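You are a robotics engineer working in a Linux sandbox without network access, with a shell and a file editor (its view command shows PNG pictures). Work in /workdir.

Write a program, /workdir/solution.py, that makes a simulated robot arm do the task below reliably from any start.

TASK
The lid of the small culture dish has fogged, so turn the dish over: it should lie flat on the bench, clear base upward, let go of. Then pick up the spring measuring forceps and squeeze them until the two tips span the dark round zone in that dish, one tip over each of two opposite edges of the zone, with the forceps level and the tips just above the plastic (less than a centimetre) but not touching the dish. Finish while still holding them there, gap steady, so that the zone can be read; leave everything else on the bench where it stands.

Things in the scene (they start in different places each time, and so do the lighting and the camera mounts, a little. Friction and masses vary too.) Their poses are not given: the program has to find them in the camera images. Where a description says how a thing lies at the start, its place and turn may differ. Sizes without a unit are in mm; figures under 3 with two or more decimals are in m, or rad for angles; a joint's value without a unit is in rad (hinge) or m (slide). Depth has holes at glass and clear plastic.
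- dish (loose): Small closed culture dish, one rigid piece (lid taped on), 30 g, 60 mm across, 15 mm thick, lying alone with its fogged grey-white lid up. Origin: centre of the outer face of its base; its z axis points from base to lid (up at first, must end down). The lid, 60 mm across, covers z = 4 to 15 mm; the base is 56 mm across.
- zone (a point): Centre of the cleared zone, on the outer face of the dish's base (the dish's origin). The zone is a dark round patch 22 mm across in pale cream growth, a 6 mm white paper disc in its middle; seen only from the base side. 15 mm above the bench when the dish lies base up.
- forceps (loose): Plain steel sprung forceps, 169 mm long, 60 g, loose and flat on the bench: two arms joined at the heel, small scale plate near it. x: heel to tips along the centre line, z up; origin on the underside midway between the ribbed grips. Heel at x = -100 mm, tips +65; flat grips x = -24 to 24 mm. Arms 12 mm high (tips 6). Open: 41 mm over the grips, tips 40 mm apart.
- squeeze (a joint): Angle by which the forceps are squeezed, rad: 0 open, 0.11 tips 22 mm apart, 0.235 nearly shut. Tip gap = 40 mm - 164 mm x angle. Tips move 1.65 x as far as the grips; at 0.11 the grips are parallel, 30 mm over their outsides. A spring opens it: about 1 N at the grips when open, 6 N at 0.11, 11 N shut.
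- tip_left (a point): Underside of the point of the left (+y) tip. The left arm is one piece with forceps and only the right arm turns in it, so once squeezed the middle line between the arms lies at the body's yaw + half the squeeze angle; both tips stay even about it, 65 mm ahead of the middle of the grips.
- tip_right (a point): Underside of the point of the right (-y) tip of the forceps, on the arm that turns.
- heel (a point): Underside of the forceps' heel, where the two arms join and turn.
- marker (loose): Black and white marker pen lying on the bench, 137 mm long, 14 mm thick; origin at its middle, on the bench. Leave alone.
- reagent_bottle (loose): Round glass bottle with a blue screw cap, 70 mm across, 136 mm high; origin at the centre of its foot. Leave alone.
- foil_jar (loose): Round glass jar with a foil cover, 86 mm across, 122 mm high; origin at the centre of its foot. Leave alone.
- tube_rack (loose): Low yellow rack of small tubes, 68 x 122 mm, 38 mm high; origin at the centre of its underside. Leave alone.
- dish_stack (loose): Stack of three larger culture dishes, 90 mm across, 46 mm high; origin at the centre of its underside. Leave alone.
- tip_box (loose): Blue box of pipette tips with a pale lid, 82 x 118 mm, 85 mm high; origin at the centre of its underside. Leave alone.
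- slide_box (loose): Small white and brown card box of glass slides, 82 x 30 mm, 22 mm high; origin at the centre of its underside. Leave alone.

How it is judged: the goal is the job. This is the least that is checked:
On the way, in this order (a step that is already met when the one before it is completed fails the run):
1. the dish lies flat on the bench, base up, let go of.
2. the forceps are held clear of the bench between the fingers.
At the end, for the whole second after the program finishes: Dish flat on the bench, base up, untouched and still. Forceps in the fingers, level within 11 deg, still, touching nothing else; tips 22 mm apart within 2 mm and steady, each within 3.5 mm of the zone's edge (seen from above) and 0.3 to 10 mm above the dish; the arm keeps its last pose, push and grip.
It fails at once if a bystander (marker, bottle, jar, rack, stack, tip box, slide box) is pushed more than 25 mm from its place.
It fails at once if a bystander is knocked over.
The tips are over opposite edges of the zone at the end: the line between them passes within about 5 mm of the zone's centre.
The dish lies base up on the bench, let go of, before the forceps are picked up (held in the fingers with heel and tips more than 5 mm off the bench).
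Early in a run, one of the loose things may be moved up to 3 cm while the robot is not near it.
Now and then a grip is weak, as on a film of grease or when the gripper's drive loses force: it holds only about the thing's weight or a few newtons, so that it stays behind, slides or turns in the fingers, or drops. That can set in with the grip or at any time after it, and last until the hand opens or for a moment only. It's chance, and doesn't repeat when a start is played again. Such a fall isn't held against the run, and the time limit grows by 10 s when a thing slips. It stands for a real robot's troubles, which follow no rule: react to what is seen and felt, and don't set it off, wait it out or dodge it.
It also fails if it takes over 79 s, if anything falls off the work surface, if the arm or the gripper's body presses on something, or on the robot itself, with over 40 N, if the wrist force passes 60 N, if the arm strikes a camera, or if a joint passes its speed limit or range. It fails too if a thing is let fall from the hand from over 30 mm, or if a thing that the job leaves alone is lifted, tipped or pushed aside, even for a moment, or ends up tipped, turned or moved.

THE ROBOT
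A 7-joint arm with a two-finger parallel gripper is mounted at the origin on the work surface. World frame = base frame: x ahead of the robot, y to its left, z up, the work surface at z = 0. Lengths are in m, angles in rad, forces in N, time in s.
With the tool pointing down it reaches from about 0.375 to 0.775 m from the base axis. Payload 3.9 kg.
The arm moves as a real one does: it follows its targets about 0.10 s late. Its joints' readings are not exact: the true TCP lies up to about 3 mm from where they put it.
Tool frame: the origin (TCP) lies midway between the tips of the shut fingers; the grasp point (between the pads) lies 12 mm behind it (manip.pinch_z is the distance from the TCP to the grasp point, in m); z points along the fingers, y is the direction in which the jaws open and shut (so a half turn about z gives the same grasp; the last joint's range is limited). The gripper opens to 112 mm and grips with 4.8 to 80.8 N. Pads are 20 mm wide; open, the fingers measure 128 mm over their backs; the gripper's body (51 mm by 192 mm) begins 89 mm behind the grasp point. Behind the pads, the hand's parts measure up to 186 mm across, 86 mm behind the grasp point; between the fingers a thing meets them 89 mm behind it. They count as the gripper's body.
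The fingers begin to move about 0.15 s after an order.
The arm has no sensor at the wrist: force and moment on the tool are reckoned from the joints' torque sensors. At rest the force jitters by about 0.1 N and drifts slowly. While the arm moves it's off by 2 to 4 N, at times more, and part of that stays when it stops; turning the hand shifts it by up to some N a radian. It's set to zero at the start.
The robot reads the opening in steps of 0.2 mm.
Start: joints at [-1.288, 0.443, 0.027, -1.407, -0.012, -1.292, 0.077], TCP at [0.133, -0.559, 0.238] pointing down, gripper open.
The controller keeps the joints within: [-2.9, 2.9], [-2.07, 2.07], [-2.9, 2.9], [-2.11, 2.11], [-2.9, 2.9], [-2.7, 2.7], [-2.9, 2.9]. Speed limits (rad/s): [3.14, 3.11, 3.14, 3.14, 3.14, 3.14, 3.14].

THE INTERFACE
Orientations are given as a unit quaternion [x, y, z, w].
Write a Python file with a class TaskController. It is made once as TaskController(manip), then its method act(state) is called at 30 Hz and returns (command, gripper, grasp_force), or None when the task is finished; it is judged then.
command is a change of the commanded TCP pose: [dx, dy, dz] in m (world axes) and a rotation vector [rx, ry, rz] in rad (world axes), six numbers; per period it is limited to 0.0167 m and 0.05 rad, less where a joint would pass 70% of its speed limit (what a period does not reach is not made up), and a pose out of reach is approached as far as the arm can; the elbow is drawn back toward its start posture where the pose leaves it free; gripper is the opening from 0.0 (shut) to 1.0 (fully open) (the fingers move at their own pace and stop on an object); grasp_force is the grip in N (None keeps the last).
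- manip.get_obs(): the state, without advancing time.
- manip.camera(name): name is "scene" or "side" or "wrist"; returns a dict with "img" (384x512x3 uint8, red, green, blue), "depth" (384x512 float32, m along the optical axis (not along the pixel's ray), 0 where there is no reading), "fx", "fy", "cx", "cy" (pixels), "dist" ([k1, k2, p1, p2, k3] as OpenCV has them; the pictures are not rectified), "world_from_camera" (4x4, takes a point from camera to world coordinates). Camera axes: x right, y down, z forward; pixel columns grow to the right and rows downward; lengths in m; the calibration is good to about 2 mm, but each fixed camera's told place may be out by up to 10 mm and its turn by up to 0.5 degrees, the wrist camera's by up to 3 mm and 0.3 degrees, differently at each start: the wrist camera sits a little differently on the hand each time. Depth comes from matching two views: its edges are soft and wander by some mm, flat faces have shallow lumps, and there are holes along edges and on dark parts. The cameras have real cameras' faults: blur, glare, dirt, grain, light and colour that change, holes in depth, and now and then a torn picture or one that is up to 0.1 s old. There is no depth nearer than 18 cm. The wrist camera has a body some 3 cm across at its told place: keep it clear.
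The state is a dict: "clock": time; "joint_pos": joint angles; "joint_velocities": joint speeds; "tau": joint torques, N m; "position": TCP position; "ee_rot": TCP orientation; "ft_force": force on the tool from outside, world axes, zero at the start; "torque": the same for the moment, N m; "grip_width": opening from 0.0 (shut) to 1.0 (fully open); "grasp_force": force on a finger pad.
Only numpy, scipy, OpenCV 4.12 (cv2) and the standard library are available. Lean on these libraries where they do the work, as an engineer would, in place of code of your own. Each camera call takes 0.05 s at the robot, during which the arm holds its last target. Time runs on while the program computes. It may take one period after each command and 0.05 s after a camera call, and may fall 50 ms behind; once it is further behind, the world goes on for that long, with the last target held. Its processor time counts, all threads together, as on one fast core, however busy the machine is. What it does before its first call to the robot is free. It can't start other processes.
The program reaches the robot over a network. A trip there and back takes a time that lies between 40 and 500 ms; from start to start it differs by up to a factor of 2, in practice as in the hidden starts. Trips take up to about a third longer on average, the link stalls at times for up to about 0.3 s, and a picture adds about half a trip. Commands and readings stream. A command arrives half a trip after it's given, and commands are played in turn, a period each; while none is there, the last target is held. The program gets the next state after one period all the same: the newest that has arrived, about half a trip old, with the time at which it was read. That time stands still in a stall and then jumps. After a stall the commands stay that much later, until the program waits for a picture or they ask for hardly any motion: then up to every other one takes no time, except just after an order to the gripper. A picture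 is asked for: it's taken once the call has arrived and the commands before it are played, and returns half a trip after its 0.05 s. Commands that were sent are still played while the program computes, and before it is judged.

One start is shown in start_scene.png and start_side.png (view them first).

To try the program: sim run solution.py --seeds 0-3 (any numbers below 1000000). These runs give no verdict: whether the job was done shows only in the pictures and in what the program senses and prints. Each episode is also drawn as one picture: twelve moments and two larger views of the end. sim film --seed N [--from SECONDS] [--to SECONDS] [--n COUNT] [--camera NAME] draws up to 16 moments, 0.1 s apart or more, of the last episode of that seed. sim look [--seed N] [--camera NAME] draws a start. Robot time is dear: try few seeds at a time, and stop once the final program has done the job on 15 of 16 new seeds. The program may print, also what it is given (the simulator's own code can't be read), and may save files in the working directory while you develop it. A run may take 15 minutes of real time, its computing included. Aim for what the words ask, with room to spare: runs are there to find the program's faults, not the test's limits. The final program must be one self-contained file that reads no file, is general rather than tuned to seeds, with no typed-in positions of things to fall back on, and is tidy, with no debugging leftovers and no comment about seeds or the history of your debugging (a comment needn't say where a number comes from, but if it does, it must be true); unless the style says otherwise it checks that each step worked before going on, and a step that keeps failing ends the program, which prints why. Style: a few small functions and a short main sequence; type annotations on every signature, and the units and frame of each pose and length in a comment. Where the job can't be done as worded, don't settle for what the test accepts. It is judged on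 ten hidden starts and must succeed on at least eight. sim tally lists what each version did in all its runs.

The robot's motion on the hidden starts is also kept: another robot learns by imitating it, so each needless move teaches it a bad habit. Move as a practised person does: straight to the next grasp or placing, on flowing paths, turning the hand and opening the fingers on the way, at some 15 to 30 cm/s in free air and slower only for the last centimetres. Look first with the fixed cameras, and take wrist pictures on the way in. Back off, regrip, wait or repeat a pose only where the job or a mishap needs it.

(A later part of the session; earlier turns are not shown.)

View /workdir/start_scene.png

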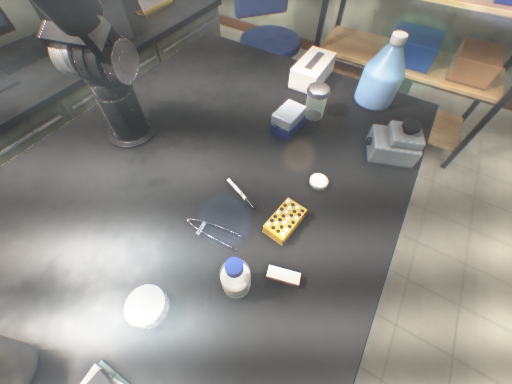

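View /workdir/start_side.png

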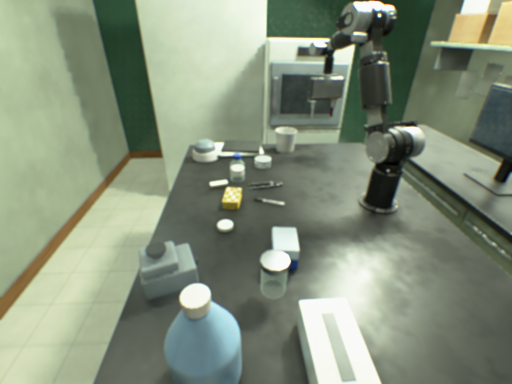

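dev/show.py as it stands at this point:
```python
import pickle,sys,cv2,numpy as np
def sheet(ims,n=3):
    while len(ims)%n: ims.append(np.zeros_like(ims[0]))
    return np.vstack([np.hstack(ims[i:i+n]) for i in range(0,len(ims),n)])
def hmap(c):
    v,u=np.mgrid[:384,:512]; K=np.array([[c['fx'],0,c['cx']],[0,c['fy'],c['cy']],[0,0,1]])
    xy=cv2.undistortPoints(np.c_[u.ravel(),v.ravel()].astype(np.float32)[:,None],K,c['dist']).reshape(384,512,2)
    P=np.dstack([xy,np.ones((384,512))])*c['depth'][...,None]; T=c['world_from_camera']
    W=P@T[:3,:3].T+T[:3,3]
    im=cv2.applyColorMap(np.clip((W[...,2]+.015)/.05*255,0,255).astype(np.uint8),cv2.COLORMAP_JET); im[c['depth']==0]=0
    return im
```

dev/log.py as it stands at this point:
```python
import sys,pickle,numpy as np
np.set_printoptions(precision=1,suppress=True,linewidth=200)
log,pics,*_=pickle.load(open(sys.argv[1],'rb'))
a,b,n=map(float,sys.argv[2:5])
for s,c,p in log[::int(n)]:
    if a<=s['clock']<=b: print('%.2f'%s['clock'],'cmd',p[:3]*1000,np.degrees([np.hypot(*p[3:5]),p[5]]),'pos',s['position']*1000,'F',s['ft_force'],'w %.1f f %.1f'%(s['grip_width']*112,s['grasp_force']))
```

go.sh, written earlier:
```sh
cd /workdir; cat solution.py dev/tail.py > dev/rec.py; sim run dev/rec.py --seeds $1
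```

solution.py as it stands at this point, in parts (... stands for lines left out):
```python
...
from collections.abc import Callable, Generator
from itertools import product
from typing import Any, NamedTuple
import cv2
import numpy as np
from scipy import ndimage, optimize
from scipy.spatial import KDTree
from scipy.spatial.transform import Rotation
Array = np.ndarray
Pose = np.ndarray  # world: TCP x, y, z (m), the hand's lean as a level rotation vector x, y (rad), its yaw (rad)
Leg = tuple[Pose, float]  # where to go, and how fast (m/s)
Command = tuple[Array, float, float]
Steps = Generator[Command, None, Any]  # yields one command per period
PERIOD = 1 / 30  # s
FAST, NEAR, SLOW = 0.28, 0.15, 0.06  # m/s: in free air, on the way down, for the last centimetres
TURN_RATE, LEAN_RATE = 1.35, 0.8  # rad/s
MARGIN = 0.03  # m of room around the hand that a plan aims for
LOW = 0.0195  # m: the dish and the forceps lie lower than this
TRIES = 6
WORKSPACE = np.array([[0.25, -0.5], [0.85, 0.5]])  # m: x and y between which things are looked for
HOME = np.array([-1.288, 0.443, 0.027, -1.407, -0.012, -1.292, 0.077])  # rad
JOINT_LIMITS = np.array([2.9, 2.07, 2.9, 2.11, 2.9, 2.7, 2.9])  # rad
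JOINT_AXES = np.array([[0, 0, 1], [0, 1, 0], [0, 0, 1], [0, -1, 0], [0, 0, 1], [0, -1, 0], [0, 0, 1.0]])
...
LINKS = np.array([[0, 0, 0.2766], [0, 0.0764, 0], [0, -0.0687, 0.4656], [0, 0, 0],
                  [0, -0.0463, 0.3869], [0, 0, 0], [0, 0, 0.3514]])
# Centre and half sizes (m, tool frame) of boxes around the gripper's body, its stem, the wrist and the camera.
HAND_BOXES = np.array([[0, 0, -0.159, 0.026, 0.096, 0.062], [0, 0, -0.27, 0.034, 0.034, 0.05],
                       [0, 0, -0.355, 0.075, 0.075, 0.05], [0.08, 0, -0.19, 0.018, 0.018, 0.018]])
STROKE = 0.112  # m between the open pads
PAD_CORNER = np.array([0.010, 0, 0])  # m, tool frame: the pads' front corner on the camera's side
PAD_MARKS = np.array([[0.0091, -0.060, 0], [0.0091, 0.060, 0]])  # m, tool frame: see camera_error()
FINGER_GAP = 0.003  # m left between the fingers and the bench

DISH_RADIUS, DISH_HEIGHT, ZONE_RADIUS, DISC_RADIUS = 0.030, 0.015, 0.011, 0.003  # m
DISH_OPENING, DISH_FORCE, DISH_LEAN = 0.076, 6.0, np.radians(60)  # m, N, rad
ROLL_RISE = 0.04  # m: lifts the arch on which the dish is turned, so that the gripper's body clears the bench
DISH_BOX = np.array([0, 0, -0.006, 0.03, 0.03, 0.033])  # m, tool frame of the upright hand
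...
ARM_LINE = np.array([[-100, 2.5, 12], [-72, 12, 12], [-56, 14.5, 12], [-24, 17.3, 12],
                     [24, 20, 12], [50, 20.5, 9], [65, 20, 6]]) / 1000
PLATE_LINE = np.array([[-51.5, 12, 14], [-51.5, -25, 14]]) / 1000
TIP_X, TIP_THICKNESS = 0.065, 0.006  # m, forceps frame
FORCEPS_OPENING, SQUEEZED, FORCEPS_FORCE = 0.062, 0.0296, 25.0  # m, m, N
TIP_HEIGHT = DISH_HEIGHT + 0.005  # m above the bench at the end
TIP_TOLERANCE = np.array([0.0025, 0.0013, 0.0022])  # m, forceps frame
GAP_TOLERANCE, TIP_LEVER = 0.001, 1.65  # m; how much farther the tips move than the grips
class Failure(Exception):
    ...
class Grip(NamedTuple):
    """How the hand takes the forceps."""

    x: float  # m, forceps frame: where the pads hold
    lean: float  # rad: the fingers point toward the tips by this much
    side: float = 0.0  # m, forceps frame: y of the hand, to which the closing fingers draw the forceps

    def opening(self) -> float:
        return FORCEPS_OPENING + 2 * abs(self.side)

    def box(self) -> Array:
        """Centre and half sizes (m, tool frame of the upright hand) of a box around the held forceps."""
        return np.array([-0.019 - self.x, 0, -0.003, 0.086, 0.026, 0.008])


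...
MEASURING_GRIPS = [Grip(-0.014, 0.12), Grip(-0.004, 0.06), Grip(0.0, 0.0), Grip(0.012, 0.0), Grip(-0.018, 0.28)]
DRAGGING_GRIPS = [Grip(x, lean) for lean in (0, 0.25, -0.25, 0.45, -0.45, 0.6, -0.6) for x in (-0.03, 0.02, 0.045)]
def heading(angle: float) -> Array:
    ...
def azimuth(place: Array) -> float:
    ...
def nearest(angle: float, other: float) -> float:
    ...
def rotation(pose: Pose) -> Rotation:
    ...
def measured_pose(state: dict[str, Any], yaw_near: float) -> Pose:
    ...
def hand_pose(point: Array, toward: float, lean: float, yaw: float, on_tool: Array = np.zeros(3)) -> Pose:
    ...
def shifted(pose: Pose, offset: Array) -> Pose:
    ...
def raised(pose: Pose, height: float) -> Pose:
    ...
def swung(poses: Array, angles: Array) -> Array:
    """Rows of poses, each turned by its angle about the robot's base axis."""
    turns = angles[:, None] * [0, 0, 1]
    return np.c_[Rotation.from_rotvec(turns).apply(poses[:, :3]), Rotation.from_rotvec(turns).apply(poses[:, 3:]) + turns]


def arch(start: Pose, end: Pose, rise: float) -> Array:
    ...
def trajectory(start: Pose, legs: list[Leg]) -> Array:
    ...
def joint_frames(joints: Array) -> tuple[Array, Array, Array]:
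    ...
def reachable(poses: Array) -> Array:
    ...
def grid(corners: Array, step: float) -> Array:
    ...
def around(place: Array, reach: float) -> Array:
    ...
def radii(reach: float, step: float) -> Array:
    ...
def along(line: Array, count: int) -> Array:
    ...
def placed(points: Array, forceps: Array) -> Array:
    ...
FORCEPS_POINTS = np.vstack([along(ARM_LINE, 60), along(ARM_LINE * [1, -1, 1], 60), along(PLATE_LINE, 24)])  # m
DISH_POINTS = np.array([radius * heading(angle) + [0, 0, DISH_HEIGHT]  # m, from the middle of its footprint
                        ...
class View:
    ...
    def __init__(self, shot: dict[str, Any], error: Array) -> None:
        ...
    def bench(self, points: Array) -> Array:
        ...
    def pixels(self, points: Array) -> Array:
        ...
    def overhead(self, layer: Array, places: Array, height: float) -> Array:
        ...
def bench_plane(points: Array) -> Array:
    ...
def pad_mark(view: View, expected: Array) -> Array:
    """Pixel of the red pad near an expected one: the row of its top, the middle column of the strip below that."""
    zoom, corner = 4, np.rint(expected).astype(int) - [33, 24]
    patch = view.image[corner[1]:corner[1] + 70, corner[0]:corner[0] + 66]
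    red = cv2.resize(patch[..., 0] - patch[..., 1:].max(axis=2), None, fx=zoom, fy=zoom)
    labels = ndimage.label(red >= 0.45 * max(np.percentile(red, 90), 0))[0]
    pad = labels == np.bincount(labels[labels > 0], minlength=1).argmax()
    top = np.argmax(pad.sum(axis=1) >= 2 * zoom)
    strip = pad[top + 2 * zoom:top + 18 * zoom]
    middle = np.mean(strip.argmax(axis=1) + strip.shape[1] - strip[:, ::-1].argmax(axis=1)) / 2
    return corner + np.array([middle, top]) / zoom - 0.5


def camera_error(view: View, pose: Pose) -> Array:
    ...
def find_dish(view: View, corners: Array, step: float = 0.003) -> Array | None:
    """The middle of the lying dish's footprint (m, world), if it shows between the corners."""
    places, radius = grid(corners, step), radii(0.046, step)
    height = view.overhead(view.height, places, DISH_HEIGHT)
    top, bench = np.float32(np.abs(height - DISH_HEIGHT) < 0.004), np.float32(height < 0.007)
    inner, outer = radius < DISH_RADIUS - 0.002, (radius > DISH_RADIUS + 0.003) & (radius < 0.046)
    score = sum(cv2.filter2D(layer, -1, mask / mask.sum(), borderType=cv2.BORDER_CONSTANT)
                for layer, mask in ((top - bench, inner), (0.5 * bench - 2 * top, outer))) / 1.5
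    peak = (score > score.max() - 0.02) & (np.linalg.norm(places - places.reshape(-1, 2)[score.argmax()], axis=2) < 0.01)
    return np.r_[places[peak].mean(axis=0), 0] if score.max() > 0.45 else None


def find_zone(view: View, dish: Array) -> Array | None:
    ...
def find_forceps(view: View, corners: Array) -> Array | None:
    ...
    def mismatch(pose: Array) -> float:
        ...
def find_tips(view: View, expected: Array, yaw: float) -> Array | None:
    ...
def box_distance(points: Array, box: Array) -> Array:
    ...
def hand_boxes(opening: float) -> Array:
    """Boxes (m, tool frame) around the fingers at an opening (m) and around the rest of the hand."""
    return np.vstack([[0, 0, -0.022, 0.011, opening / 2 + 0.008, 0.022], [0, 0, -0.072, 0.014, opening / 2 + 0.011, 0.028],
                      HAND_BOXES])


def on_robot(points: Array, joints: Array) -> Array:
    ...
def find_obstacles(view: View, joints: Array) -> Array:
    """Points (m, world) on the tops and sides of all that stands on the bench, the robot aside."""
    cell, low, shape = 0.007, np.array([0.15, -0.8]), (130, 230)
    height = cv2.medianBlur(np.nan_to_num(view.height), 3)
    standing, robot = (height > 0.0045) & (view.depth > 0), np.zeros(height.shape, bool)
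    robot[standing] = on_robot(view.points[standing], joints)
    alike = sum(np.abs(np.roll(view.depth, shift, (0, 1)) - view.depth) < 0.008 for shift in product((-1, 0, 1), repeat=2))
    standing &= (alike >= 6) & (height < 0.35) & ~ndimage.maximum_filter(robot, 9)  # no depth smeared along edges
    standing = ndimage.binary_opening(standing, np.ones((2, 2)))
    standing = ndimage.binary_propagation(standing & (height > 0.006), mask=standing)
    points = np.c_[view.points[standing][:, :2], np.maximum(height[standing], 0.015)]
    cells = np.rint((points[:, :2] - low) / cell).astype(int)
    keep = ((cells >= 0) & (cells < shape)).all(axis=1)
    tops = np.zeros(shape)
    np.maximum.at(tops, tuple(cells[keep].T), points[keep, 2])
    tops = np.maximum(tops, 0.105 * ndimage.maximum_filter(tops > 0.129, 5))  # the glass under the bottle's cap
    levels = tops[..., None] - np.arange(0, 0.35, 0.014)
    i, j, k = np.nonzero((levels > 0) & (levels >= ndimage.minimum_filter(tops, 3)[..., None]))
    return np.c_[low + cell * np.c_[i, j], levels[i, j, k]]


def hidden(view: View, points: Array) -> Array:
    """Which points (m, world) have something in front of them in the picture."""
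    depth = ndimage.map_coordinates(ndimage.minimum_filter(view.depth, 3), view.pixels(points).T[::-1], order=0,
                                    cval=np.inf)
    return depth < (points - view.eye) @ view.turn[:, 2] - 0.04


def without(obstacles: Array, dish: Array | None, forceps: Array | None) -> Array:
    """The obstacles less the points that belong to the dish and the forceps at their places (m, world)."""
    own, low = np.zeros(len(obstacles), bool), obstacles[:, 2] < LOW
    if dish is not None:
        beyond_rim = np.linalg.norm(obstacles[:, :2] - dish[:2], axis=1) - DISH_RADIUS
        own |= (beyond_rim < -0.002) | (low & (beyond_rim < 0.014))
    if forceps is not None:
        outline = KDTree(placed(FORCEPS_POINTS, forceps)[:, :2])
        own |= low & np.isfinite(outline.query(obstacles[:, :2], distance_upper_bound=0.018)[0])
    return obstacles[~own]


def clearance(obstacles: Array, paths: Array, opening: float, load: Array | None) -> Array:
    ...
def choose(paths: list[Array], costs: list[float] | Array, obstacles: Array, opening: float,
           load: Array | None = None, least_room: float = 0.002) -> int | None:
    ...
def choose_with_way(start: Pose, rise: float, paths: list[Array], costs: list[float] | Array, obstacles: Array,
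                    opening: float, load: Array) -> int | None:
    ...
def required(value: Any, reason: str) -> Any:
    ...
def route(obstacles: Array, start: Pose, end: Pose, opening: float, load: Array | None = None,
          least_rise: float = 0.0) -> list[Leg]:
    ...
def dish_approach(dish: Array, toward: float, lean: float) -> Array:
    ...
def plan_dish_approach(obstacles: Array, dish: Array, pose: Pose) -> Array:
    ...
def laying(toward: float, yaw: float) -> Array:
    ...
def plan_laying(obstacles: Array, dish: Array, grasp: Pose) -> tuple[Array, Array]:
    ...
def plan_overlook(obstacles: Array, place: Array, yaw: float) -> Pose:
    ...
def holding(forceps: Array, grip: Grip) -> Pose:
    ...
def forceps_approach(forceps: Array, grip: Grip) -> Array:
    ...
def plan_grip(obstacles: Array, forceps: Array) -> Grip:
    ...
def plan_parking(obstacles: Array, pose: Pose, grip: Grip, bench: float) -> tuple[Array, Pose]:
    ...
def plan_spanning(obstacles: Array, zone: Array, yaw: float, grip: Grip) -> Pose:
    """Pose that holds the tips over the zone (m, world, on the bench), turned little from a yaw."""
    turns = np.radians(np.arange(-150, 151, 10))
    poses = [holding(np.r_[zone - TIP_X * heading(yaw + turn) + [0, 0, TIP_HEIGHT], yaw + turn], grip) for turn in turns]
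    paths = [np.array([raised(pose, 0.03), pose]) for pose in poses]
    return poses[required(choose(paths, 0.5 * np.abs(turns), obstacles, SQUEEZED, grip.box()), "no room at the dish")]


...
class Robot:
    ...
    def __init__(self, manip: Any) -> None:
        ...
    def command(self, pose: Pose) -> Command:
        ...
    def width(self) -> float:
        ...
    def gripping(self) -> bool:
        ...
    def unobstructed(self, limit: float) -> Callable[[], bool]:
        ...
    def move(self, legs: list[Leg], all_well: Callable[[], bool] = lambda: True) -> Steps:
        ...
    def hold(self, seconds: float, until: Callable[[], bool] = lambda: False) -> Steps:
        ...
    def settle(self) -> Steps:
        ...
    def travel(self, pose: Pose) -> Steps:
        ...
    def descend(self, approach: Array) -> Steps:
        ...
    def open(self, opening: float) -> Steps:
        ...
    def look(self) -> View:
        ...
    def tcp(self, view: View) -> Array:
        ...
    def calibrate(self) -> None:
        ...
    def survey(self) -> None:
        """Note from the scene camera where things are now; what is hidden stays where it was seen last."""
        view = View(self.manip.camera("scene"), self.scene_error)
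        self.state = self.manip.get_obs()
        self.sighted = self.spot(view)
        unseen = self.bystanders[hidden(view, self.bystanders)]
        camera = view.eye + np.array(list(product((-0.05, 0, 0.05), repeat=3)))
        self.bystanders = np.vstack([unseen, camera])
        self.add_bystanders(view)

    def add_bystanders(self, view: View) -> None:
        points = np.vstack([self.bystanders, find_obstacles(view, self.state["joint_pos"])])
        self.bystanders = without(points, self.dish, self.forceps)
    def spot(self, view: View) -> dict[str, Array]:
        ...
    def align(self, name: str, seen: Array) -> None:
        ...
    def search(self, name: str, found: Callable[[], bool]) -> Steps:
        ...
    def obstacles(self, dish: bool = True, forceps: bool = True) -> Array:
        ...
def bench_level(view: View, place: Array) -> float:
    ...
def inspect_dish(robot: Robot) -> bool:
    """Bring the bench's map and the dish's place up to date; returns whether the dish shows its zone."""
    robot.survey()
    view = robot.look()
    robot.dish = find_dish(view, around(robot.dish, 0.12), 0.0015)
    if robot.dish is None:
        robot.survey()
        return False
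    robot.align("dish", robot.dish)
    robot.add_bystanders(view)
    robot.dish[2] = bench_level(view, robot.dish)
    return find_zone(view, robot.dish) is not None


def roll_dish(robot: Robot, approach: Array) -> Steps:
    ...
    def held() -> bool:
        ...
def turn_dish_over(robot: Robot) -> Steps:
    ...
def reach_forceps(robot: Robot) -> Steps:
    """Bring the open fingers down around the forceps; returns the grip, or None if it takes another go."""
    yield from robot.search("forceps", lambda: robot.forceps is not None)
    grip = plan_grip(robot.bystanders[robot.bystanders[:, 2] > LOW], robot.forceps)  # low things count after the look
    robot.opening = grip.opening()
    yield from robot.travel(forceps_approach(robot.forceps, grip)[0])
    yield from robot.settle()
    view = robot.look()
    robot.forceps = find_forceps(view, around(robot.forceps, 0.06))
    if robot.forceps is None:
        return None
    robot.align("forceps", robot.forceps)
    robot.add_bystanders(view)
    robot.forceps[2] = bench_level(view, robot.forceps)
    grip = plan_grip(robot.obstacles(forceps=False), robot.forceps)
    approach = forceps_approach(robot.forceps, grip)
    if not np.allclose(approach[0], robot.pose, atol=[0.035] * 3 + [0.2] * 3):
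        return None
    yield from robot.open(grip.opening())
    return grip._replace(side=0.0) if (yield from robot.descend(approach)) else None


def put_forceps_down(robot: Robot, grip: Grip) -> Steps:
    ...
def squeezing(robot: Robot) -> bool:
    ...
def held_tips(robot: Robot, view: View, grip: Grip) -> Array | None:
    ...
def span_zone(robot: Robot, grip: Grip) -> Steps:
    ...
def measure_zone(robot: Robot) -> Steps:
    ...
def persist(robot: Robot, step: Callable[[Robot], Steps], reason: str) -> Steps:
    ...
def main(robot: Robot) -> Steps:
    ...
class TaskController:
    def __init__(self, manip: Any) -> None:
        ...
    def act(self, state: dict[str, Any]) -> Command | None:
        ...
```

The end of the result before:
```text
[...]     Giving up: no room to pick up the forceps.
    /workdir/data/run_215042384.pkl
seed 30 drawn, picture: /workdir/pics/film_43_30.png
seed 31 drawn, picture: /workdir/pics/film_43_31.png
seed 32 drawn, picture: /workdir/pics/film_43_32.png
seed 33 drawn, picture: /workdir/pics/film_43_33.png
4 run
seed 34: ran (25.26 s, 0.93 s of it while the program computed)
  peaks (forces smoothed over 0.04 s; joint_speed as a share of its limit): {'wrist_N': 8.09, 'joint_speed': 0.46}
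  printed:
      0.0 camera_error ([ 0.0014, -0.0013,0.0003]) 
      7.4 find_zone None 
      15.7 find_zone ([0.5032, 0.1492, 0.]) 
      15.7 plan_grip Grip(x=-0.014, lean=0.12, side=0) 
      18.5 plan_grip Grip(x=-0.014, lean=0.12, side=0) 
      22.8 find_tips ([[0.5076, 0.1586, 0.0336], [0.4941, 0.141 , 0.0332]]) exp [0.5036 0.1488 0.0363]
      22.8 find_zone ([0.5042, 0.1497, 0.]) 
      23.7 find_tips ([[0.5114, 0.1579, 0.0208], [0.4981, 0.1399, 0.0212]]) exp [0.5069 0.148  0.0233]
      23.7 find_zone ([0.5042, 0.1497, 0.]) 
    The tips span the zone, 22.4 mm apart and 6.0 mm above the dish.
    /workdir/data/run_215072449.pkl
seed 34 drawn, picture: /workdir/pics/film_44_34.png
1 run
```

```bash
cd /workdir; cat > dev/last.py <<'E'
import sys;sys.path[:0]=['dev','.']
from show import *
from solution import *
ims=[]
for f in sys.argv[1:]:
  log,pics,ob=pickle.load(open(f,'rb'));c=[p for p in pics if p[0]=='wrist'][-1][1];v=View(c,np.zeros(3));F=find_forceps(v,WORKSPACE);print(F)
  im=np.zeros((384,512,3),np.uint8);px=lambda p:(int(256+(p[0]-F[0])*1500),int(192-(p[1]-F[1])*1500))
  for q in ob[np.argsort(ob[:,2])]: cv2.circle(im,px(q),2,cv2.applyColorMap(np.uint8([[min(255,40+q[2]*1400)]]),cv2.COLORMAP_JET)[0,0].tolist(),-1)
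  for q in placed(FORCEPS_POINTS,F): cv2.circle(im,px(q),1,(255,255,255))
  ims+=[c['img'][...,::-1],[p for p in pics if p[0]=='scene'][-1][1]['img'][...,::-1],im]
cv2.imwrite('m.png',sheet(ims,3))
E
python3 dev/last.py data/run_215039387.pkl data/run_215042384.pkl; python3 dev/log.py data/run_215042384.pkl 15.5 22 4
```

View /workdir/m.png

```text
[0.50966424 0.1321987  0.         0.38405253]
[ 0.50303522 -0.13027616  0.          3.61918214]
15.63 cmd [524.4  80.4  36.6] [6.5 4.4] pos [520.5 108.7   7.6] F [-1.   0.8 -2.8] w 29.8 f 6.8
15.73 cmd [522.3  45.1  46.3] [6.2 7.2] pos [520.5  96.7  20.9] F [-1.4  0.4 -1.9] w 29.8 f 6.8
15.89 cmd [517.6   8.5  51.4] [ 5.9 10.1] pos [524.3  65.1  40.5] F [-0.4  0.7 -0.7] w 29.8 f 6.8
16.03 cmd [510.3 -27.9  54.6] [ 5.7 13.2] pos [522.7  31.6  47.6] F [-1.4  0.8 -1.2] w 29.8 f 6.8
16.16 cmd [500.3 -63.7  56.8] [ 5.6 16.2] pos [517.4  -3.5  51.6] F [-0.4 -0.1 -0.6] w 29.8 f 6.8
16.29 cmd [487.6 -98.7  58. ] [ 5.7 19.3] pos [509.1 -40.1  54.5] F [-0.  -0.1 -1. ] w 29.8 f 6.8
16.43 cmd [ 472.4 -132.7   58.3] [ 5.8 22.4] pos [497.4 -78.1  56.4] F [-0.4 -1.3 -0.4] w 29.8 f 6.8
16.56 cmd [ 458.1 -159.5   57.8] [ 6. 25.] pos [ 484.6 -110.7   57.2] F [ 0.3 -0.5 -0.4] w 36.7 f 2.5
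16.68 cmd [ 457.  -161.5   57.7] [ 6.  25.2] pos [ 469.7 -142.3   57.4] F [-0.9 -0.6 -0.1] w 51.4 f 0.0
16.82 cmd [ 457.  -161.5   57.7] [ 6.  25.2] pos [ 458.1 -163.8   57. ] F [-0.6 -2.  -0.8] w 59.6 f 0.0
17.19 cmd [ 457.  -161.5   59.2] [ 6.  25.2] pos [ 457.6 -162.2   58.1] F [-0.7 -1.3 -2. ] w 30.6 f 0.0
17.32 cmd [ 457.1 -161.8   75.2] [ 6. 25.] pos [ 457.5 -161.    58.6] F [-0.8 -2.4 -1.8] w 29.6 f 0.0
17.45 cmd [ 458.1 -163.9  108.9] [ 5.9 23.9] pos [ 452.9 -159.8   65. ] F [-1.9 -1.5 -3.3] w 29.6 f 0.0
17.58 cmd [ 461.4 -171.6  144.6] [ 5.4 19.8] pos [ 453.4 -160.9   91.3] F [ 0.2 -1.7 -1.7] w 29.6 f 0.0
17.73 cmd [ 467.5 -186.8  174.3] [ 4.5 11.7] pos [ 457.4 -165.4  130.5] F [-1.3 -1.5 -2.8] w 29.6 f 0.0
17.85 cmd [ 474.5 -206.1  193.9] [3.4 1.8] pos [ 463.  -176.5  162.1] F [-1.9 -0.9  0.2] w 29.6 f 0.0
17.98 cmd [ 480.9 -226.4  206.1] [ 2.3 -8.4] pos [ 470.3 -193.4  188.4] F [-0.9 -1.2  0.5] w 29.6 f 0.0
18.12 cmd [ 486.5 -247.   214.2] [  1.1 -18.4] pos [ 477.6 -214.2  205.9] F [-1.  -1.9 -1. ] w 29.6 f 0.0
18.25 cmd [ 490.3 -263.2  218.8] [  0.3 -26.2] pos [ 484.4 -232.7  215.4] F [-1.3 -0.5 -1.2] w 29.6 f 0.0
18.38 cmd [ 491.4 -268.3  220. ] [  0.  -28.6] pos [ 490.2 -250.2  221.2] F [-1.3  0.   0.4] w 29.6 f 0.0
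```

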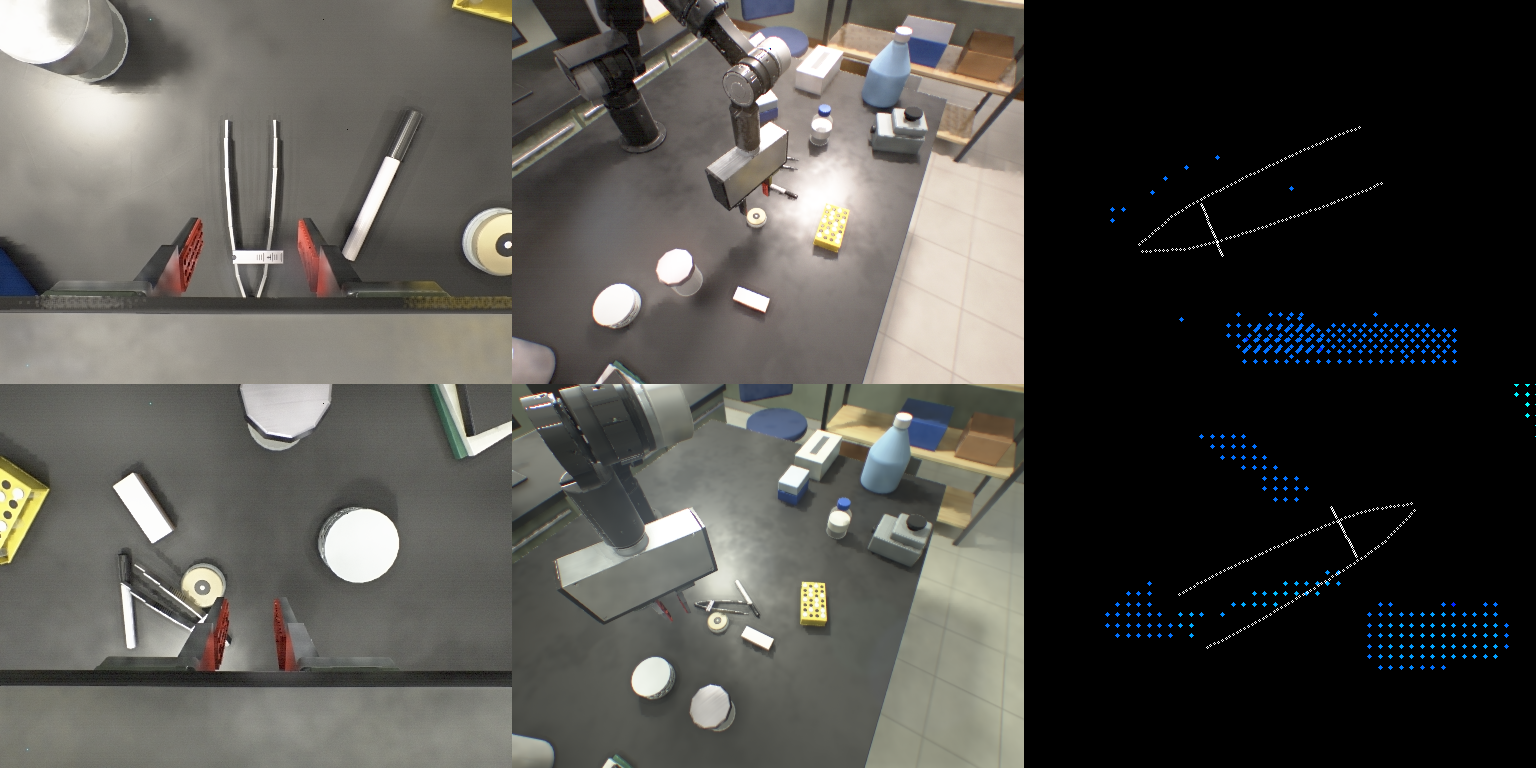

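```bash
cd /workdir; python3 - <<'E'
s=open('/workdir/solution.py').read()
def rep(a,b):
    global s
    assert s.count(a)==1,(s.count(a),a); s=s.replace(a,b)
a=s.index('def hidden(');b=s.index('def without(')
s=s[:a]+'''def hidden(view: View, points: Array) -> Array:
    """Which points (m, world) are out of the picture or have something in front of them."""
    nearest_depth = ndimage.minimum_filter(cv2.medianBlur(view.depth, 5), 7)
    depth = ndimage.map_coordinates(nearest_depth, view.pixels(points).T[::-1], order=0)
    return depth < np.maximum((points - view.eye) @ view.turn[:, 2] - 0.04, 0.01)


'''+s[b:]
rep('''        unseen = self.bystanders[hidden(view, self.bystanders)]
        camera = view.eye + np.array(list(product((-0.05, 0, 0.05), repeat=3)))
        self.bystanders = np.vstack([unseen, camera])
        self.add_bystanders(view)

    def add_bystanders(self, view: View) -> None:
        points = np.vstack([self.bystanders, find_obstacles(view, self.state["joint_pos"])])
''','''        self.map_bystanders(view, np.inf)
        camera_body = view.eye + np.array(list(product((-0.05, 0, 0.05), repeat=3)))
        self.bystanders = np.vstack([self.bystanders, camera_body])

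    def map_bystanders(self, view: View, below: float) -> None:
        """Add what a picture shows; it replaces the old points in its sight that are below a height (m)."""
        kept = self.bystanders[(self.bystanders[:, 2] > below) | hidden(view, self.bystanders)]
        points = np.vstack([kept, find_obstacles(view, self.state["joint_pos"])])
''')
s=s.replace('robot.add_bystanders(view)','robot.map_bystanders(view, LOW)')
rep('''    if not np.allclose(approach[0], robot.pose, atol=[0.035] * 3 + [0.2] * 3):
        return None
    yield from robot.open(grip.opening())
''','''    robot.opening = grip.opening()
    if not np.allclose(approach[0], robot.pose, atol=[0.035] * 3 + [0.2] * 3):
        yield from robot.travel(approach[0])
    yield from robot.open(grip.opening())
''')
open('/workdir/solution.py','w').write(s)
E
python3 - <<'E'
import sys;sys.path[:0]=['dev','.']
from show import *
from solution import *
np.set_printoptions(precision=1,suppress=True,linewidth=200)
log,pics,ob=pickle.load(open('data/run_215051433.pkl','rb'))
for n,c,o in pics[-4:]:
    k=[i for i,l in enumerate(log) if l[0] is o][0];p=log[k-1][2];v=View(c,np.zeros(3))
    t=find_tips(v,p[:3]+.079*heading(p[5])-[0,0,.004],p[5]);z=find_zone(v,find_dish(v,around(p,.15)))
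    print(o['clock'],o['grip_width']*112,np.linalg.norm(t[0,:2]-t[1,:2])*1000,Rotation.from_rotvec([0,0,-p[5]]).apply(z+[0,0,.02]-t.mean(0))*1000,p[:3]*1000,o['position']*1000)
E
```

```text
35.05 29.793398751115078 21.929727767909014 [  2.9  -3.3 -13.9] [478.5 -74.1  39.2] [479.4 -72.5  41.5]
35.9333 29.793398751115078 21.35472505809755 [-3.1  2.  -1.6] [478.6 -77.3  26.6] [477.9 -79.5  27.1]
36.65 29.793398751115078 21.28096112912169 [-1.   1.7 -0.6] [477.8 -75.7  25.5] [477.5 -78.1  26.2]
37.3417 29.793398751115078 21.888309817085805 [ 0.2 -0.1 -0.3] [478.1 -76.3  25.7] [477.8 -76.2  26.2]
```

```bash
cd /workdir; awk 'length>120{print FILENAME": "FNR": "length}' solution.py; wc -l solution.py; sed -n '/^class Robot/,$p' solution.py; python3 dev/stress.py 2 | tail -1; sh dev/go.sh 32-33
```

```text
solution.py: 134: 122
solution.py: 299: 121
solution.py: 367: 123
solution.py: 384: 123
solution.py: 566: 121
908 solution.py
class Robot:
    """Streams commands to the arm and keeps what is known of the bench."""

    def __init__(self, manip: Any) -> None:
        self.manip, self.state = manip, {}
        self.pose, self.opening, self.force = np.zeros(6), STROKE, DISH_FORCE  # as commanded; m, N
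        self.wrist_error = np.zeros(3)  # m, camera frame: from the wrist camera's told place to its true one
        self.scene_error = np.zeros(3)  # m, world: the same for the scene camera
        self.tcp_in_camera = np.zeros(3)  # m, wrist camera frame
        self.bystanders = np.empty((0, 3))  # m, world: points on all that is to be left alone
        self.dish: Array | None = None  # m, world: middle of its footprint
        self.forceps: Array | None = None  # x, y, z (m, world) and yaw
        self.sighted: dict[str, Array] = {}  # those of the two that the last scene picture showed

    def command(self, pose: Pose) -> Command:
        change = np.r_[pose[:3] - self.pose[:3], (rotation(pose) * rotation(self.pose).inv()).as_rotvec()]
        self.pose = pose
        return change, self.opening / STROKE, self.force

    def width(self) -> float:
        """The fingers' opening (m)."""
        return self.state["grip_width"] * STROKE

    def gripping(self) -> bool:
        return self.state["grasp_force"] > 0.5

    def unobstructed(self, limit: float) -> Callable[[], bool]:
        """A test that the upward force on the hand has not grown by more than a limit (N) since now."""
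        resting = self.state["ft_force"][2]
        return lambda: self.state["ft_force"][2] < resting + limit

    def move(self, legs: list[Leg], all_well: Callable[[], bool] = lambda: True) -> Steps:
        """Follow the legs, or brake as soon as not all is well; returns whether it got to the end."""
        for pose in trajectory(self.pose, legs):
            if not all_well():
                step = pose - self.pose
                for share in (0.75, 0.5, 0.25):
                    yield self.command(self.pose + share * step)
                return False
            yield self.command(pose)
        return True

    def hold(self, seconds: float, until: Callable[[], bool] = lambda: False) -> Steps:
        """Keep the pose for some time at most; returns whether the awaited thing has come about."""
        for _ in range(round(seconds / PERIOD)):
            if until():
                break
            yield self.command(self.pose)
        return until()

    def settle(self) -> Steps:
        """Let the arm come to rest."""
        yield from self.hold(0.1)
        yield from self.hold(0.6, lambda: np.abs(self.state["joint_velocities"]).max() < 0.08)

    def travel(self, pose: Pose) -> Steps:
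        """Take the empty hand to a pose, straight up at first if it is down at the bench."""
        start = raised(self.pose, max(0.033 - self.pose[2], 0))
        yield from self.move([(start, NEAR), *route(self.obstacles(), start, pose, max(self.opening, self.width()))])

    def descend(self, approach: Array) -> Steps:
        """Go down an approach; returns False, and is back at its top, if the fingers land on something."""
        if (yield from self.move([(approach[1], NEAR), (approach[2], SLOW)], self.unobstructed(10))):
            return True
        yield from self.move([(approach[0], NEAR)])
        return False

    def open(self, opening: float) -> Steps:
        """Open the fingers to an opening (m)."""
        self.opening = opening
        yield from self.hold(1.2, lambda: self.width() > opening - 0.01)

    def look(self) -> View:
        """A picture from the wrist camera; an arm that rests short of the commanded pose goes on from there."""
        shot = self.manip.camera("wrist")
        self.state = self.manip.get_obs()
        pose, at_rest = measured_pose(self.state, self.pose[5]), np.abs(self.state["joint_velocities"]).max() < 0.02
        if at_rest and (np.abs(pose - self.pose) > [0.005] * 3 + [0.02] * 3).any():
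            self.pose = pose
        return View(shot, shot["world_from_camera"][:3, :3] @ self.wrist_error)

    def tcp(self, view: View) -> Array:
        """Where the TCP was (m, world) when a wrist picture was taken."""
        return view.eye + view.turn @ self.tcp_in_camera

    def calibrate(self) -> None:
        """Find how the wrist camera sits on the hand, which must be open and at rest."""
        self.pose = measured_pose(self.state, self.state["joint_pos"][0])
        view = self.look()
        self.wrist_error = camera_error(view, self.pose)
        self.tcp_in_camera = (self.pose[:3] - view.eye) @ view.turn - self.wrist_error

    def survey(self) -> None:
        """Note from the scene camera where things are now; what is hidden stays where it was seen last."""
        view = View(self.manip.camera("scene"), self.scene_error)
        self.state = self.manip.get_obs()
        self.sighted = self.spot(view)
        self.map_bystanders(view, np.inf)
        camera_body = view.eye + np.array(list(product((-0.05, 0, 0.05), repeat=3)))
        self.bystanders = np.vstack([self.bystanders, camera_body])

    def map_bystanders(self, view: View, below: float) -> None:
        """Add what a picture shows; it replaces the old points in its sight that are below a height (m)."""
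        kept = self.bystanders[(self.bystanders[:, 2] > below) | hidden(view, self.bystanders)]
        points = np.vstack([kept, find_obstacles(view, self.state["joint_pos"])])
        self.bystanders = without(points, self.dish, self.forceps)

    def spot(self, view: View) -> dict[str, Array]:
        """Look for the dish and the forceps near their last places, or anywhere if lost; returns what is found."""
        dish, forceps = find_dish(view, WORKSPACE if self.dish is None else around(self.dish, 0.09)), None
        if self.forceps is None:
            forceps = find_forceps(view, WORKSPACE)
        elif hidden(view, placed(FORCEPS_POINTS, self.forceps)).mean() < 0.3:
            forceps = find_forceps(view, around(self.forceps, 0.045))
        found = {name: place for name, place in (("dish", dish), ("forceps", forceps)) if place is not None}
        self.dish, self.forceps = found.get("dish", self.dish), found.get("forceps", self.forceps)
        return found

    def align(self, name: str, seen: Array) -> None:
        """Correct the scene camera by what it was out on a thing that the wrist camera has now `seen` (m, world)."""
        offset = np.r_[seen[:2] - self.sighted.pop(name, seen)[:2], 0]
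        if np.linalg.norm(offset) < 0.02:
            self.bystanders, self.scene_error = self.bystanders + offset, self.scene_error + offset
            self.sighted = {other: place[:2] + offset[:2] for other, place in self.sighted.items()}
            if name == "dish" and self.forceps is not None:
                self.forceps = self.forceps + np.r_[offset, 0]

    def search(self, name: str, found: Callable[[], bool]) -> Steps:
        """Look over the bench from above until a lost thing is found."""
        for bearing in sorted((-0.5, 0, 0.5), key=lambda angle: abs(angle - azimuth(self.pose))):
            if not found():
                yield from self.travel(np.r_[0.56 * heading(bearing)[:2], 0.22, 0, 0, bearing])
                self.survey()
                self.spot(self.look())
        if not found():
            raise Failure(f"cannot find the {name} lying flat on the bench")

    def obstacles(self, dish: bool = True, forceps: bool = True) -> Array:
        """Points (m, world) on the bystanders and, as far as asked for and known, on the dish and the forceps."""
        return np.vstack([self.bystanders]
                         + ([DISH_POINTS + self.dish] if dish and self.dish is not None else [])
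                         + ([placed(FORCEPS_POINTS, self.forceps)] if forceps and self.forceps is not None else []))


# ---------------------------------------------------------------- the task

def bench_level(view: View, place: Array) -> float:
    """World z (m) to reckon with for the bench at a place: the arm's readings count for more than the camera's."""
    return float(np.clip(0.35 * view.bench(place), 0, 0.0015))


def inspect_dish(robot: Robot) -> bool:
    """Bring the bench's map and the dish's place up to date; returns whether the dish shows its zone."""
    robot.survey()
    view = robot.look()
    robot.dish = find_dish(view, around(robot.dish, 0.12), 0.0015)
    if robot.dish is None:
        robot.survey()
        return False
    robot.align("dish", robot.dish)
    robot.map_bystanders(view, LOW)
    robot.dish[2] = bench_level(view, robot.dish)
    return find_zone(view, robot.dish) is not None


def roll_dish(robot: Robot, approach: Array) -> Steps:
    """Pinch the dish, turn it, lay it down and let go; returns False if the fingers did not get down to it."""
    def held() -> bool:
        return abs(robot.width() - 2 * DISH_RADIUS) < 0.007

    obstacles = robot.obstacles(dish=False)
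    place, lay = plan_laying(obstacles, robot.dish, approach[2])
    roll = route(obstacles, approach[2], lay[0], 2 * DISH_RADIUS, DISH_BOX, ROLL_RISE)
    if not (yield from robot.descend(approach)):
        return False
    robot.opening, robot.force = 0.045, DISH_FORCE
    yield from robot.hold(1.0, lambda: held() and robot.state["grasp_force"] > DISH_FORCE / 2)
    if (yield from robot.move(roll + [(pose, SLOW) for pose in lay[1:]], held)):
        robot.dish = place
    else:
        print("The dish slipped out of the fingers.")
        robot.dish = np.r_[robot.state["position"][:2], 0]
    yield from robot.open(DISH_OPENING)
    return True


def turn_dish_over(robot: Robot) -> Steps:
    """One go at the dish; returns whether it is seen to lie base up."""
    robot.opening = DISH_OPENING
    yield from robot.search("dish", lambda: robot.dish is not None)
    yield from robot.travel(plan_dish_approach(robot.obstacles(dish=False), robot.dish, robot.pose)[0])
    base_up = inspect_dish(robot)
    if base_up or robot.dish is None:
        return base_up
    approach = plan_dish_approach(robot.obstacles(dish=False), robot.dish, robot.pose)
    if not np.allclose(approach[0], robot.pose, atol=0.04) or not (yield from roll_dish(robot, approach)):
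        return False
    next_yaw = robot.pose[5] if robot.forceps is None else nearest(robot.forceps[3], azimuth(robot.forceps))
    yaw = robot.pose[5] + np.clip(next_yaw - robot.pose[5], -0.9, 0.9)
    yield from robot.travel(plan_overlook(robot.obstacles(), robot.dish, yaw))
    return inspect_dish(robot)


def reach_forceps(robot: Robot) -> Steps:
    """Bring the open fingers down around the forceps; returns the grip, or None if it takes another go."""
    yield from robot.search("forceps", lambda: robot.forceps is not None)
    grip = plan_grip(robot.bystanders[robot.bystanders[:, 2] > LOW], robot.forceps)  # low things count after the look
    robot.opening = grip.opening()
    yield from robot.travel(forceps_approach(robot.forceps, grip)[0])
    yield from robot.settle()
    view = robot.look()
    robot.forceps = find_forceps(view, around(robot.forceps, 0.06))
    if robot.forceps is None:
        return None
    robot.align("forceps", robot.forceps)
    robot.map_bystanders(view, LOW)
    robot.forceps[2] = bench_level(view, robot.forceps)
    grip = plan_grip(robot.obstacles(forceps=False), robot.forceps)
    approach = forceps_approach(robot.forceps, grip)
    robot.opening = grip.opening()
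    if not np.allclose(approach[0], robot.pose, atol=[0.035] * 3 + [0.2] * 3):
        yield from robot.travel(approach[0])
    yield from robot.open(grip.opening())
    return grip._replace(side=0.0) if (yield from robot.descend(approach)) else None


def put_forceps_down(robot: Robot, grip: Grip) -> Steps:
    """Leave the forceps where there is room to grip them anew."""
    obstacles = robot.obstacles(forceps=False)
    robot.forceps, end = plan_parking(obstacles, robot.pose, grip, robot.forceps[2])
    legs = route(obstacles, robot.pose, raised(end, 0.001), SQUEEZED, grip.box())
    yield from robot.move([(pose, NEAR if pose[2] > 0.025 else SLOW) for pose, _ in legs], robot.unobstructed(20))
    yield from robot.open(FORCEPS_OPENING)


def squeezing(robot: Robot) -> bool:
    """Whether the fingers are at their set opening with the forceps' spring pushing on them."""
    return abs(robot.width() - robot.opening) < 0.0015 and robot.state["grasp_force"] > 2.0


def held_tips(robot: Robot, view: View, grip: Grip) -> Array | None:
    """The two tips (m, world), if the forceps are squeezed and have not slipped in the fingers."""
    ahead = [TIP_X, 0, 0] - holding(np.zeros(4), grip)[:3]  # m, forceps frame: from the TCP
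    expected = placed(ahead, np.r_[robot.tcp(view), robot.pose[5]])
    tips = find_tips(view, expected, robot.pose[5])
    if tips is None or not squeezing(robot):
        return None
    slip = tips.mean(axis=0) - expected
    return tips if np.linalg.norm(slip[:2]) < 0.01 and abs(slip[2]) < 0.006 else None


def span_zone(robot: Robot, grip: Grip) -> Steps:
    """Carry the squeezed forceps to the dish and set the tips over the zone; returns False if they slip."""
    hover = raised(plan_spanning(robot.bystanders, robot.dish, robot.pose[5], grip), 0.015)
    legs = route(robot.obstacles(forceps=False), robot.pose, hover, SQUEEZED, grip.box(), 0.01)
    for _ in range(TRIES):
        arrived = yield from robot.move(legs, lambda: squeezing(robot))
        yield from robot.settle()
        view = robot.look()
        tips = held_tips(robot, view, grip)
        if tips is None:
            return False
        dish = find_dish(view, around(robot.dish, 0.1)) if arrived else None
        zone = None if dish is None else find_zone(view, dish)
        if zone is None:
            legs = route(robot.obstacles(forceps=False), robot.pose, hover, SQUEEZED, grip.box())
            continue
        robot.dish, miss = zone, zone + [0, 0, TIP_HEIGHT] - tips.mean(axis=0)
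        gap = np.linalg.norm(tips[0, :2] - tips[1, :2])
        if abs(gap - 2 * ZONE_RADIUS) > GAP_TOLERANCE:
            robot.opening += np.clip((2 * ZONE_RADIUS - gap) / TIP_LEVER, -0.001, 0.001)
        elif (np.abs(Rotation.from_rotvec([0, 0, -hover[5]]).apply(miss)) < TIP_TOLERANCE).all():
            height = tips[:, 2].mean() - DISH_HEIGHT
            print(f"The tips span the zone, {1000 * gap:.1f} mm apart and {1000 * height:.1f} mm above the dish.")
            return True
        legs = [(np.r_[robot.tcp(view) + miss, hover[3:]], SLOW)]
    raise Failure("cannot bring the tips over the zone")


def measure_zone(robot: Robot) -> Steps:
    """One go with the forceps; returns whether they are held over the zone."""
    grip = yield from reach_forceps(robot)
    if grip is None:
        return False
    if grip in DRAGGING_GRIPS:
        robot.opening, robot.force = 0.0, FORCEPS_FORCE
        yield from robot.hold(1.8, lambda: robot.state["grasp_force"] > 0.8 * FORCEPS_FORCE)
    else:
        robot.opening, robot.force = SQUEEZED, FORCEPS_FORCE
        if not (yield from robot.hold(1.5, lambda: squeezing(robot))):
            print("The forceps are not squeezed.")
            yield from robot.open(FORCEPS_OPENING)
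            return False
        if (yield from span_zone(robot, grip)):
            return True
        print("The forceps slipped in the fingers.")
    if robot.gripping():
        yield from put_forceps_down(robot, grip)
    else:
        robot.forceps = None
    return False


def persist(robot: Robot, step: Callable[[Robot], Steps], reason: str) -> Steps:
    """Repeat a step until it has worked; with the hand empty, a failed plan gets another look at the bench."""
    for _ in range(TRIES):
        try:
            if (yield from step(robot)):
                return
        except Failure as failure:
            if robot.gripping():
                raise
            reason = str(failure)
            robot.survey()
    raise Failure(reason)


def main(robot: Robot) -> Steps:
    robot.calibrate()
    robot.survey()
    yield from persist(robot, turn_dish_over, "the dish does not come to lie base up")
    yield from persist(robot, measure_zone, "cannot get a steady hold of the forceps")


class TaskController:
    def __init__(self, manip: Any) -> None:
        self.robot = Robot(manip)
        self.steps = main(self.robot)

    def act(self, state: dict[str, Any]) -> Command | None:
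        self.robot.state = state
        try:
            return next(self.steps, None)
        except Failure as failure:
            print(f"Giving up: {failure}.")
            return None
{'carry<8': 2, 'drag': 4, 'highcarry': 2, 'highroll': 18, 'lay<8': 1, 'lean45': 8, 'lean52': 23, 'lean60': 113, 'n': 144, 'roll<8': 5, 'side': 1, 'up unreach': 1}
seed 32: ran (20.99 s, 1.18 s of it while the program computed)
  peaks (forces smoothed over 0.04 s; joint_speed as a share of its limit): {'wrist_N': 5.86, 'joint_speed': 0.41}
  printed:
      0.0 camera_error ([0.001 , 0.0004, 0.0019]) 
      3.6 find_zone None 
      11.7 find_zone ([ 0.5507, -0.0847,0.]) 
      11.7 plan_grip Grip(x=-0.014, lean=0.12, side=0) 
      14.2 plan_grip Grip(x=-0.004, lean=0.06, side=0) 
      17.8 find_tips ([[ 0.547 , -0.0739,0.0345], [ 0.5552, -0.0954,0.0348]]) exp [ 0.5534 -0.0831  0.0371]
      17.8 find_zone ([ 0.5512, -0.0847,0.]) 
      18.7 find_tips ([[ 0.5475, -0.0767,0.0209], [ 0.5561, -0.0968,0.021 ]]) exp [ 0.5528 -0.0852  0.0227]
      18.7 find_zone ([ 0.5512, -0.0847,0.]) 
      19.4 find_tips ([[ 0.5474, -0.0746,0.0206], [ 0.5553, -0.0957,0.0207]]) exp [ 0.5523 -0.0836  0.0224]
      19.4 find_zone ([ 0.5512, -0.0847,0.]) 
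    The tips span the zone, 22.5 mm apart and 5.6 mm above the dish.
    /workdir/data/run_215233794.pkl
seed 33: ran (19.92 s, 0.86 s of it while the program computed)
  peaks (forces smoothed over 0.04 s; joint_speed as a share of its limit): {'wrist_N': 2.55, 'joint_speed': 0.44}
  printed:
      0.0 camera_error ([0.0002, 0.0033, 0.0015]) 
      3.1 find_zone None 
      11.2 find_zone ([ 0.4452, -0.1722,0.]) 
      11.2 plan_grip Grip(x=-0.014, lean=0.12, side=0) 
      13.5 plan_grip Grip(x=-0.014, lean=0.12, side=0) 
      17.5 find_tips ([[ 0.4355, -0.168 ,0.0336], [ 0.453 , -0.1822,0.034 ]]) exp [ 0.4462 -0.1723  0.0363]
      17.5 find_zone ([ 0.4452, -0.1717,0.]) 
      18.4 find_tips ([[ 0.4377, -0.1652,0.0211], [ 0.4557, -0.1785,0.0215]]) exp [ 0.4482 -0.1698  0.0234]
      18.4 find_zone ([ 0.4452, -0.1717,0.]) 
    The tips span the zone, 22.4 mm apart and 6.3 mm above the dish.
    /workdir/data/run_215233094.pkl
seed 32 drawn, picture: /workdir/pics/film_46_32.png
seed 33 drawn, picture: /workdir/pics/film_46_33.png
2 run
```

```bash
cd /workdir; python3 - <<'E'
s=open('/workdir/solution.py').read()
def rep(a,b):
    global s
    assert s.count(a)==1,(s.count(a),a); s=s.replace(a,b)
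rep('''    turns = angles[:, None] * [0, 0, 1]
    return np.c_[Rotation.from_rotvec(turns).apply(poses[:, :3]), Rotation.from_rotvec(turns).apply(poses[:, 3:]) + turns]
''','''    yaws = angles[:, None] * [0, 0, 1]
    turn = Rotation.from_rotvec(yaws)
    return np.c_[turn.apply(poses[:, :3]), turn.apply(poses[:, 3:]) + yaws]
''')
rep('''    peak = (score > score.max() - 0.02) & (np.linalg.norm(places - places.reshape(-1, 2)[score.argmax()], axis=2) < 0.01)
''','''    best = places.reshape(-1, 2)[score.argmax()]
    peak = (score > score.max() - 0.02) & (np.linalg.norm(places - best, axis=2) < 0.01)
''')
rep('''    return np.vstack([[0, 0, -0.022, 0.011, opening / 2 + 0.008, 0.022], [0, 0, -0.072, 0.014, opening / 2 + 0.011, 0.028],
                      HAND_BOXES])
''','''    return np.vstack([[0, 0, -0.022, 0.011, opening / 2 + 0.008, 0.022],
                      [0, 0, -0.072, 0.014, opening / 2 + 0.011, 0.028], HAND_BOXES])
''')
rep('''    alike = sum(np.abs(np.roll(view.depth, shift, (0, 1)) - view.depth) < 0.008 for shift in product((-1, 0, 1), repeat=2))
''','''    neighbours = (np.roll(view.depth, shift, (0, 1)) for shift in product((-1, 0, 1), repeat=2))
    alike = sum(np.abs(depth - view.depth) < 0.008 for depth in neighbours)
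''')
rep('''    turns = np.radians(np.arange(-150, 151, 10))
    poses = [holding(np.r_[zone - TIP_X * heading(yaw + turn) + [0, 0, TIP_HEIGHT], yaw + turn], grip) for turn in turns]
''','''    turns, tips = np.radians(np.arange(-150, 151, 10)), zone + [0, 0, TIP_HEIGHT]
    poses = [holding(np.r_[tips - TIP_X * heading(yaw + turn), yaw + turn], grip) for turn in turns]
''')
rep('''    def opening(self) -> float:
''','''    def opening(self) -> float:
        """Opening (m) with which the fingers come down."""
''')
rep('''# m, tool frame: see camera_error()''','''# m, tool frame: what pad_mark() finds''')
rep('''    """Pixel of the red pad''','''    """Pixel of the open red pad''')
rep("the row of its top, the middle column of the strip below that.","the row of its top, the middle of the strip below that.")
open('/workdir/solution.py','w').write(s)
E
awk 'length>120{print FNR": "length}' solution.py; sim run solution.py --seeds 100-107 | tee dev/f1.txt
```

```text
seed 100: ran (22.01 s, 1.11 s of it while the program computed)
  peaks (forces smoothed over 0.04 s; joint_speed as a share of its limit): {'wrist_N': 2.37, 'joint_speed': 0.57}
  printed:
    The tips span the zone, 22.2 mm apart and 5.7 mm above the dish.
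seed 101: ran (22.07 s, 1.23 s of it while the program computed)
  peaks (forces smoothed over 0.04 s; joint_speed as a share of its limit): {'wrist_N': 9.1, 'joint_speed': 0.43}
  printed:
    The tips span the zone, 21.7 mm apart and 5.7 mm above the dish.
seed 102: ran (22.78 s, 1.04 s of it while the program computed)
  peaks (forces smoothed over 0.04 s; joint_speed as a share of its limit): {'wrist_N': 6.68, 'joint_speed': 0.36}
  printed:
    The tips span the zone, 21.4 mm apart and 5.9 mm above the dish.
seed 103: ran (22.37 s, 0.97 s of it while the program computed)
  peaks (forces smoothed over 0.04 s; joint_speed as a share of its limit): {'wrist_N': 2.86, 'joint_speed': 0.42}
  printed:
    The tips span the zone, 22.1 mm apart and 5.7 mm above the dish.
seed 104: ran (22.8 s, 0.96 s of it while the program computed)
  peaks (forces smoothed over 0.04 s; joint_speed as a share of its limit): {'wrist_N': 7.95, 'joint_speed': 0.39}
  printed:
    The tips span the zone, 21.9 mm apart and 5.6 mm above the dish.
seed 105: ran (22.17 s, 0.95 s of it while the program computed)
  peaks (forces smoothed over 0.04 s; joint_speed as a share of its limit): {'wrist_N': 2.41, 'joint_speed': 0.41}
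  printed:
    The tips span the zone, 22.1 mm apart and 6.0 mm above the dish.
seed 106: ran (28.27 s, 1.32 s of it while the program computed)
  peaks (forces smoothed over 0.04 s; joint_speed as a share of its limit): {'wrist_N': 16.79, 'joint_speed': 0.41}
  printed:
    The tips span the zone, 22.5 mm apart and 5.5 mm above the dish.
seed 107: ran (22.75 s, 0.93 s of it while the program computed)
  peaks (forces smoothed over 0.04 s; joint_speed as a share of its limit): {'wrist_N': 9.17, 'joint_speed': 0.41}
  printed:
    The tips span the zone, 22.0 mm apart and 6.4 mm above the dish.
seed 100 drawn, picture: /workdir/pics/film_54_100.png
seed 101 drawn, picture: /workdir/pics/film_54_101.png
seed 102 drawn, picture: /workdir/pics/film_54_102.png
seed 103 drawn, picture: /workdir/pics/film_54_103.png
seed 104 drawn, picture: /workdir/pics/film_54_104.png
seed 105 drawn, picture: /workdir/pics/film_54_105.png
seed 106 drawn, picture: /workdir/pics/film_54_106.png
seed 107 drawn, picture: /workdir/pics/film_54_107.png
8 run
```

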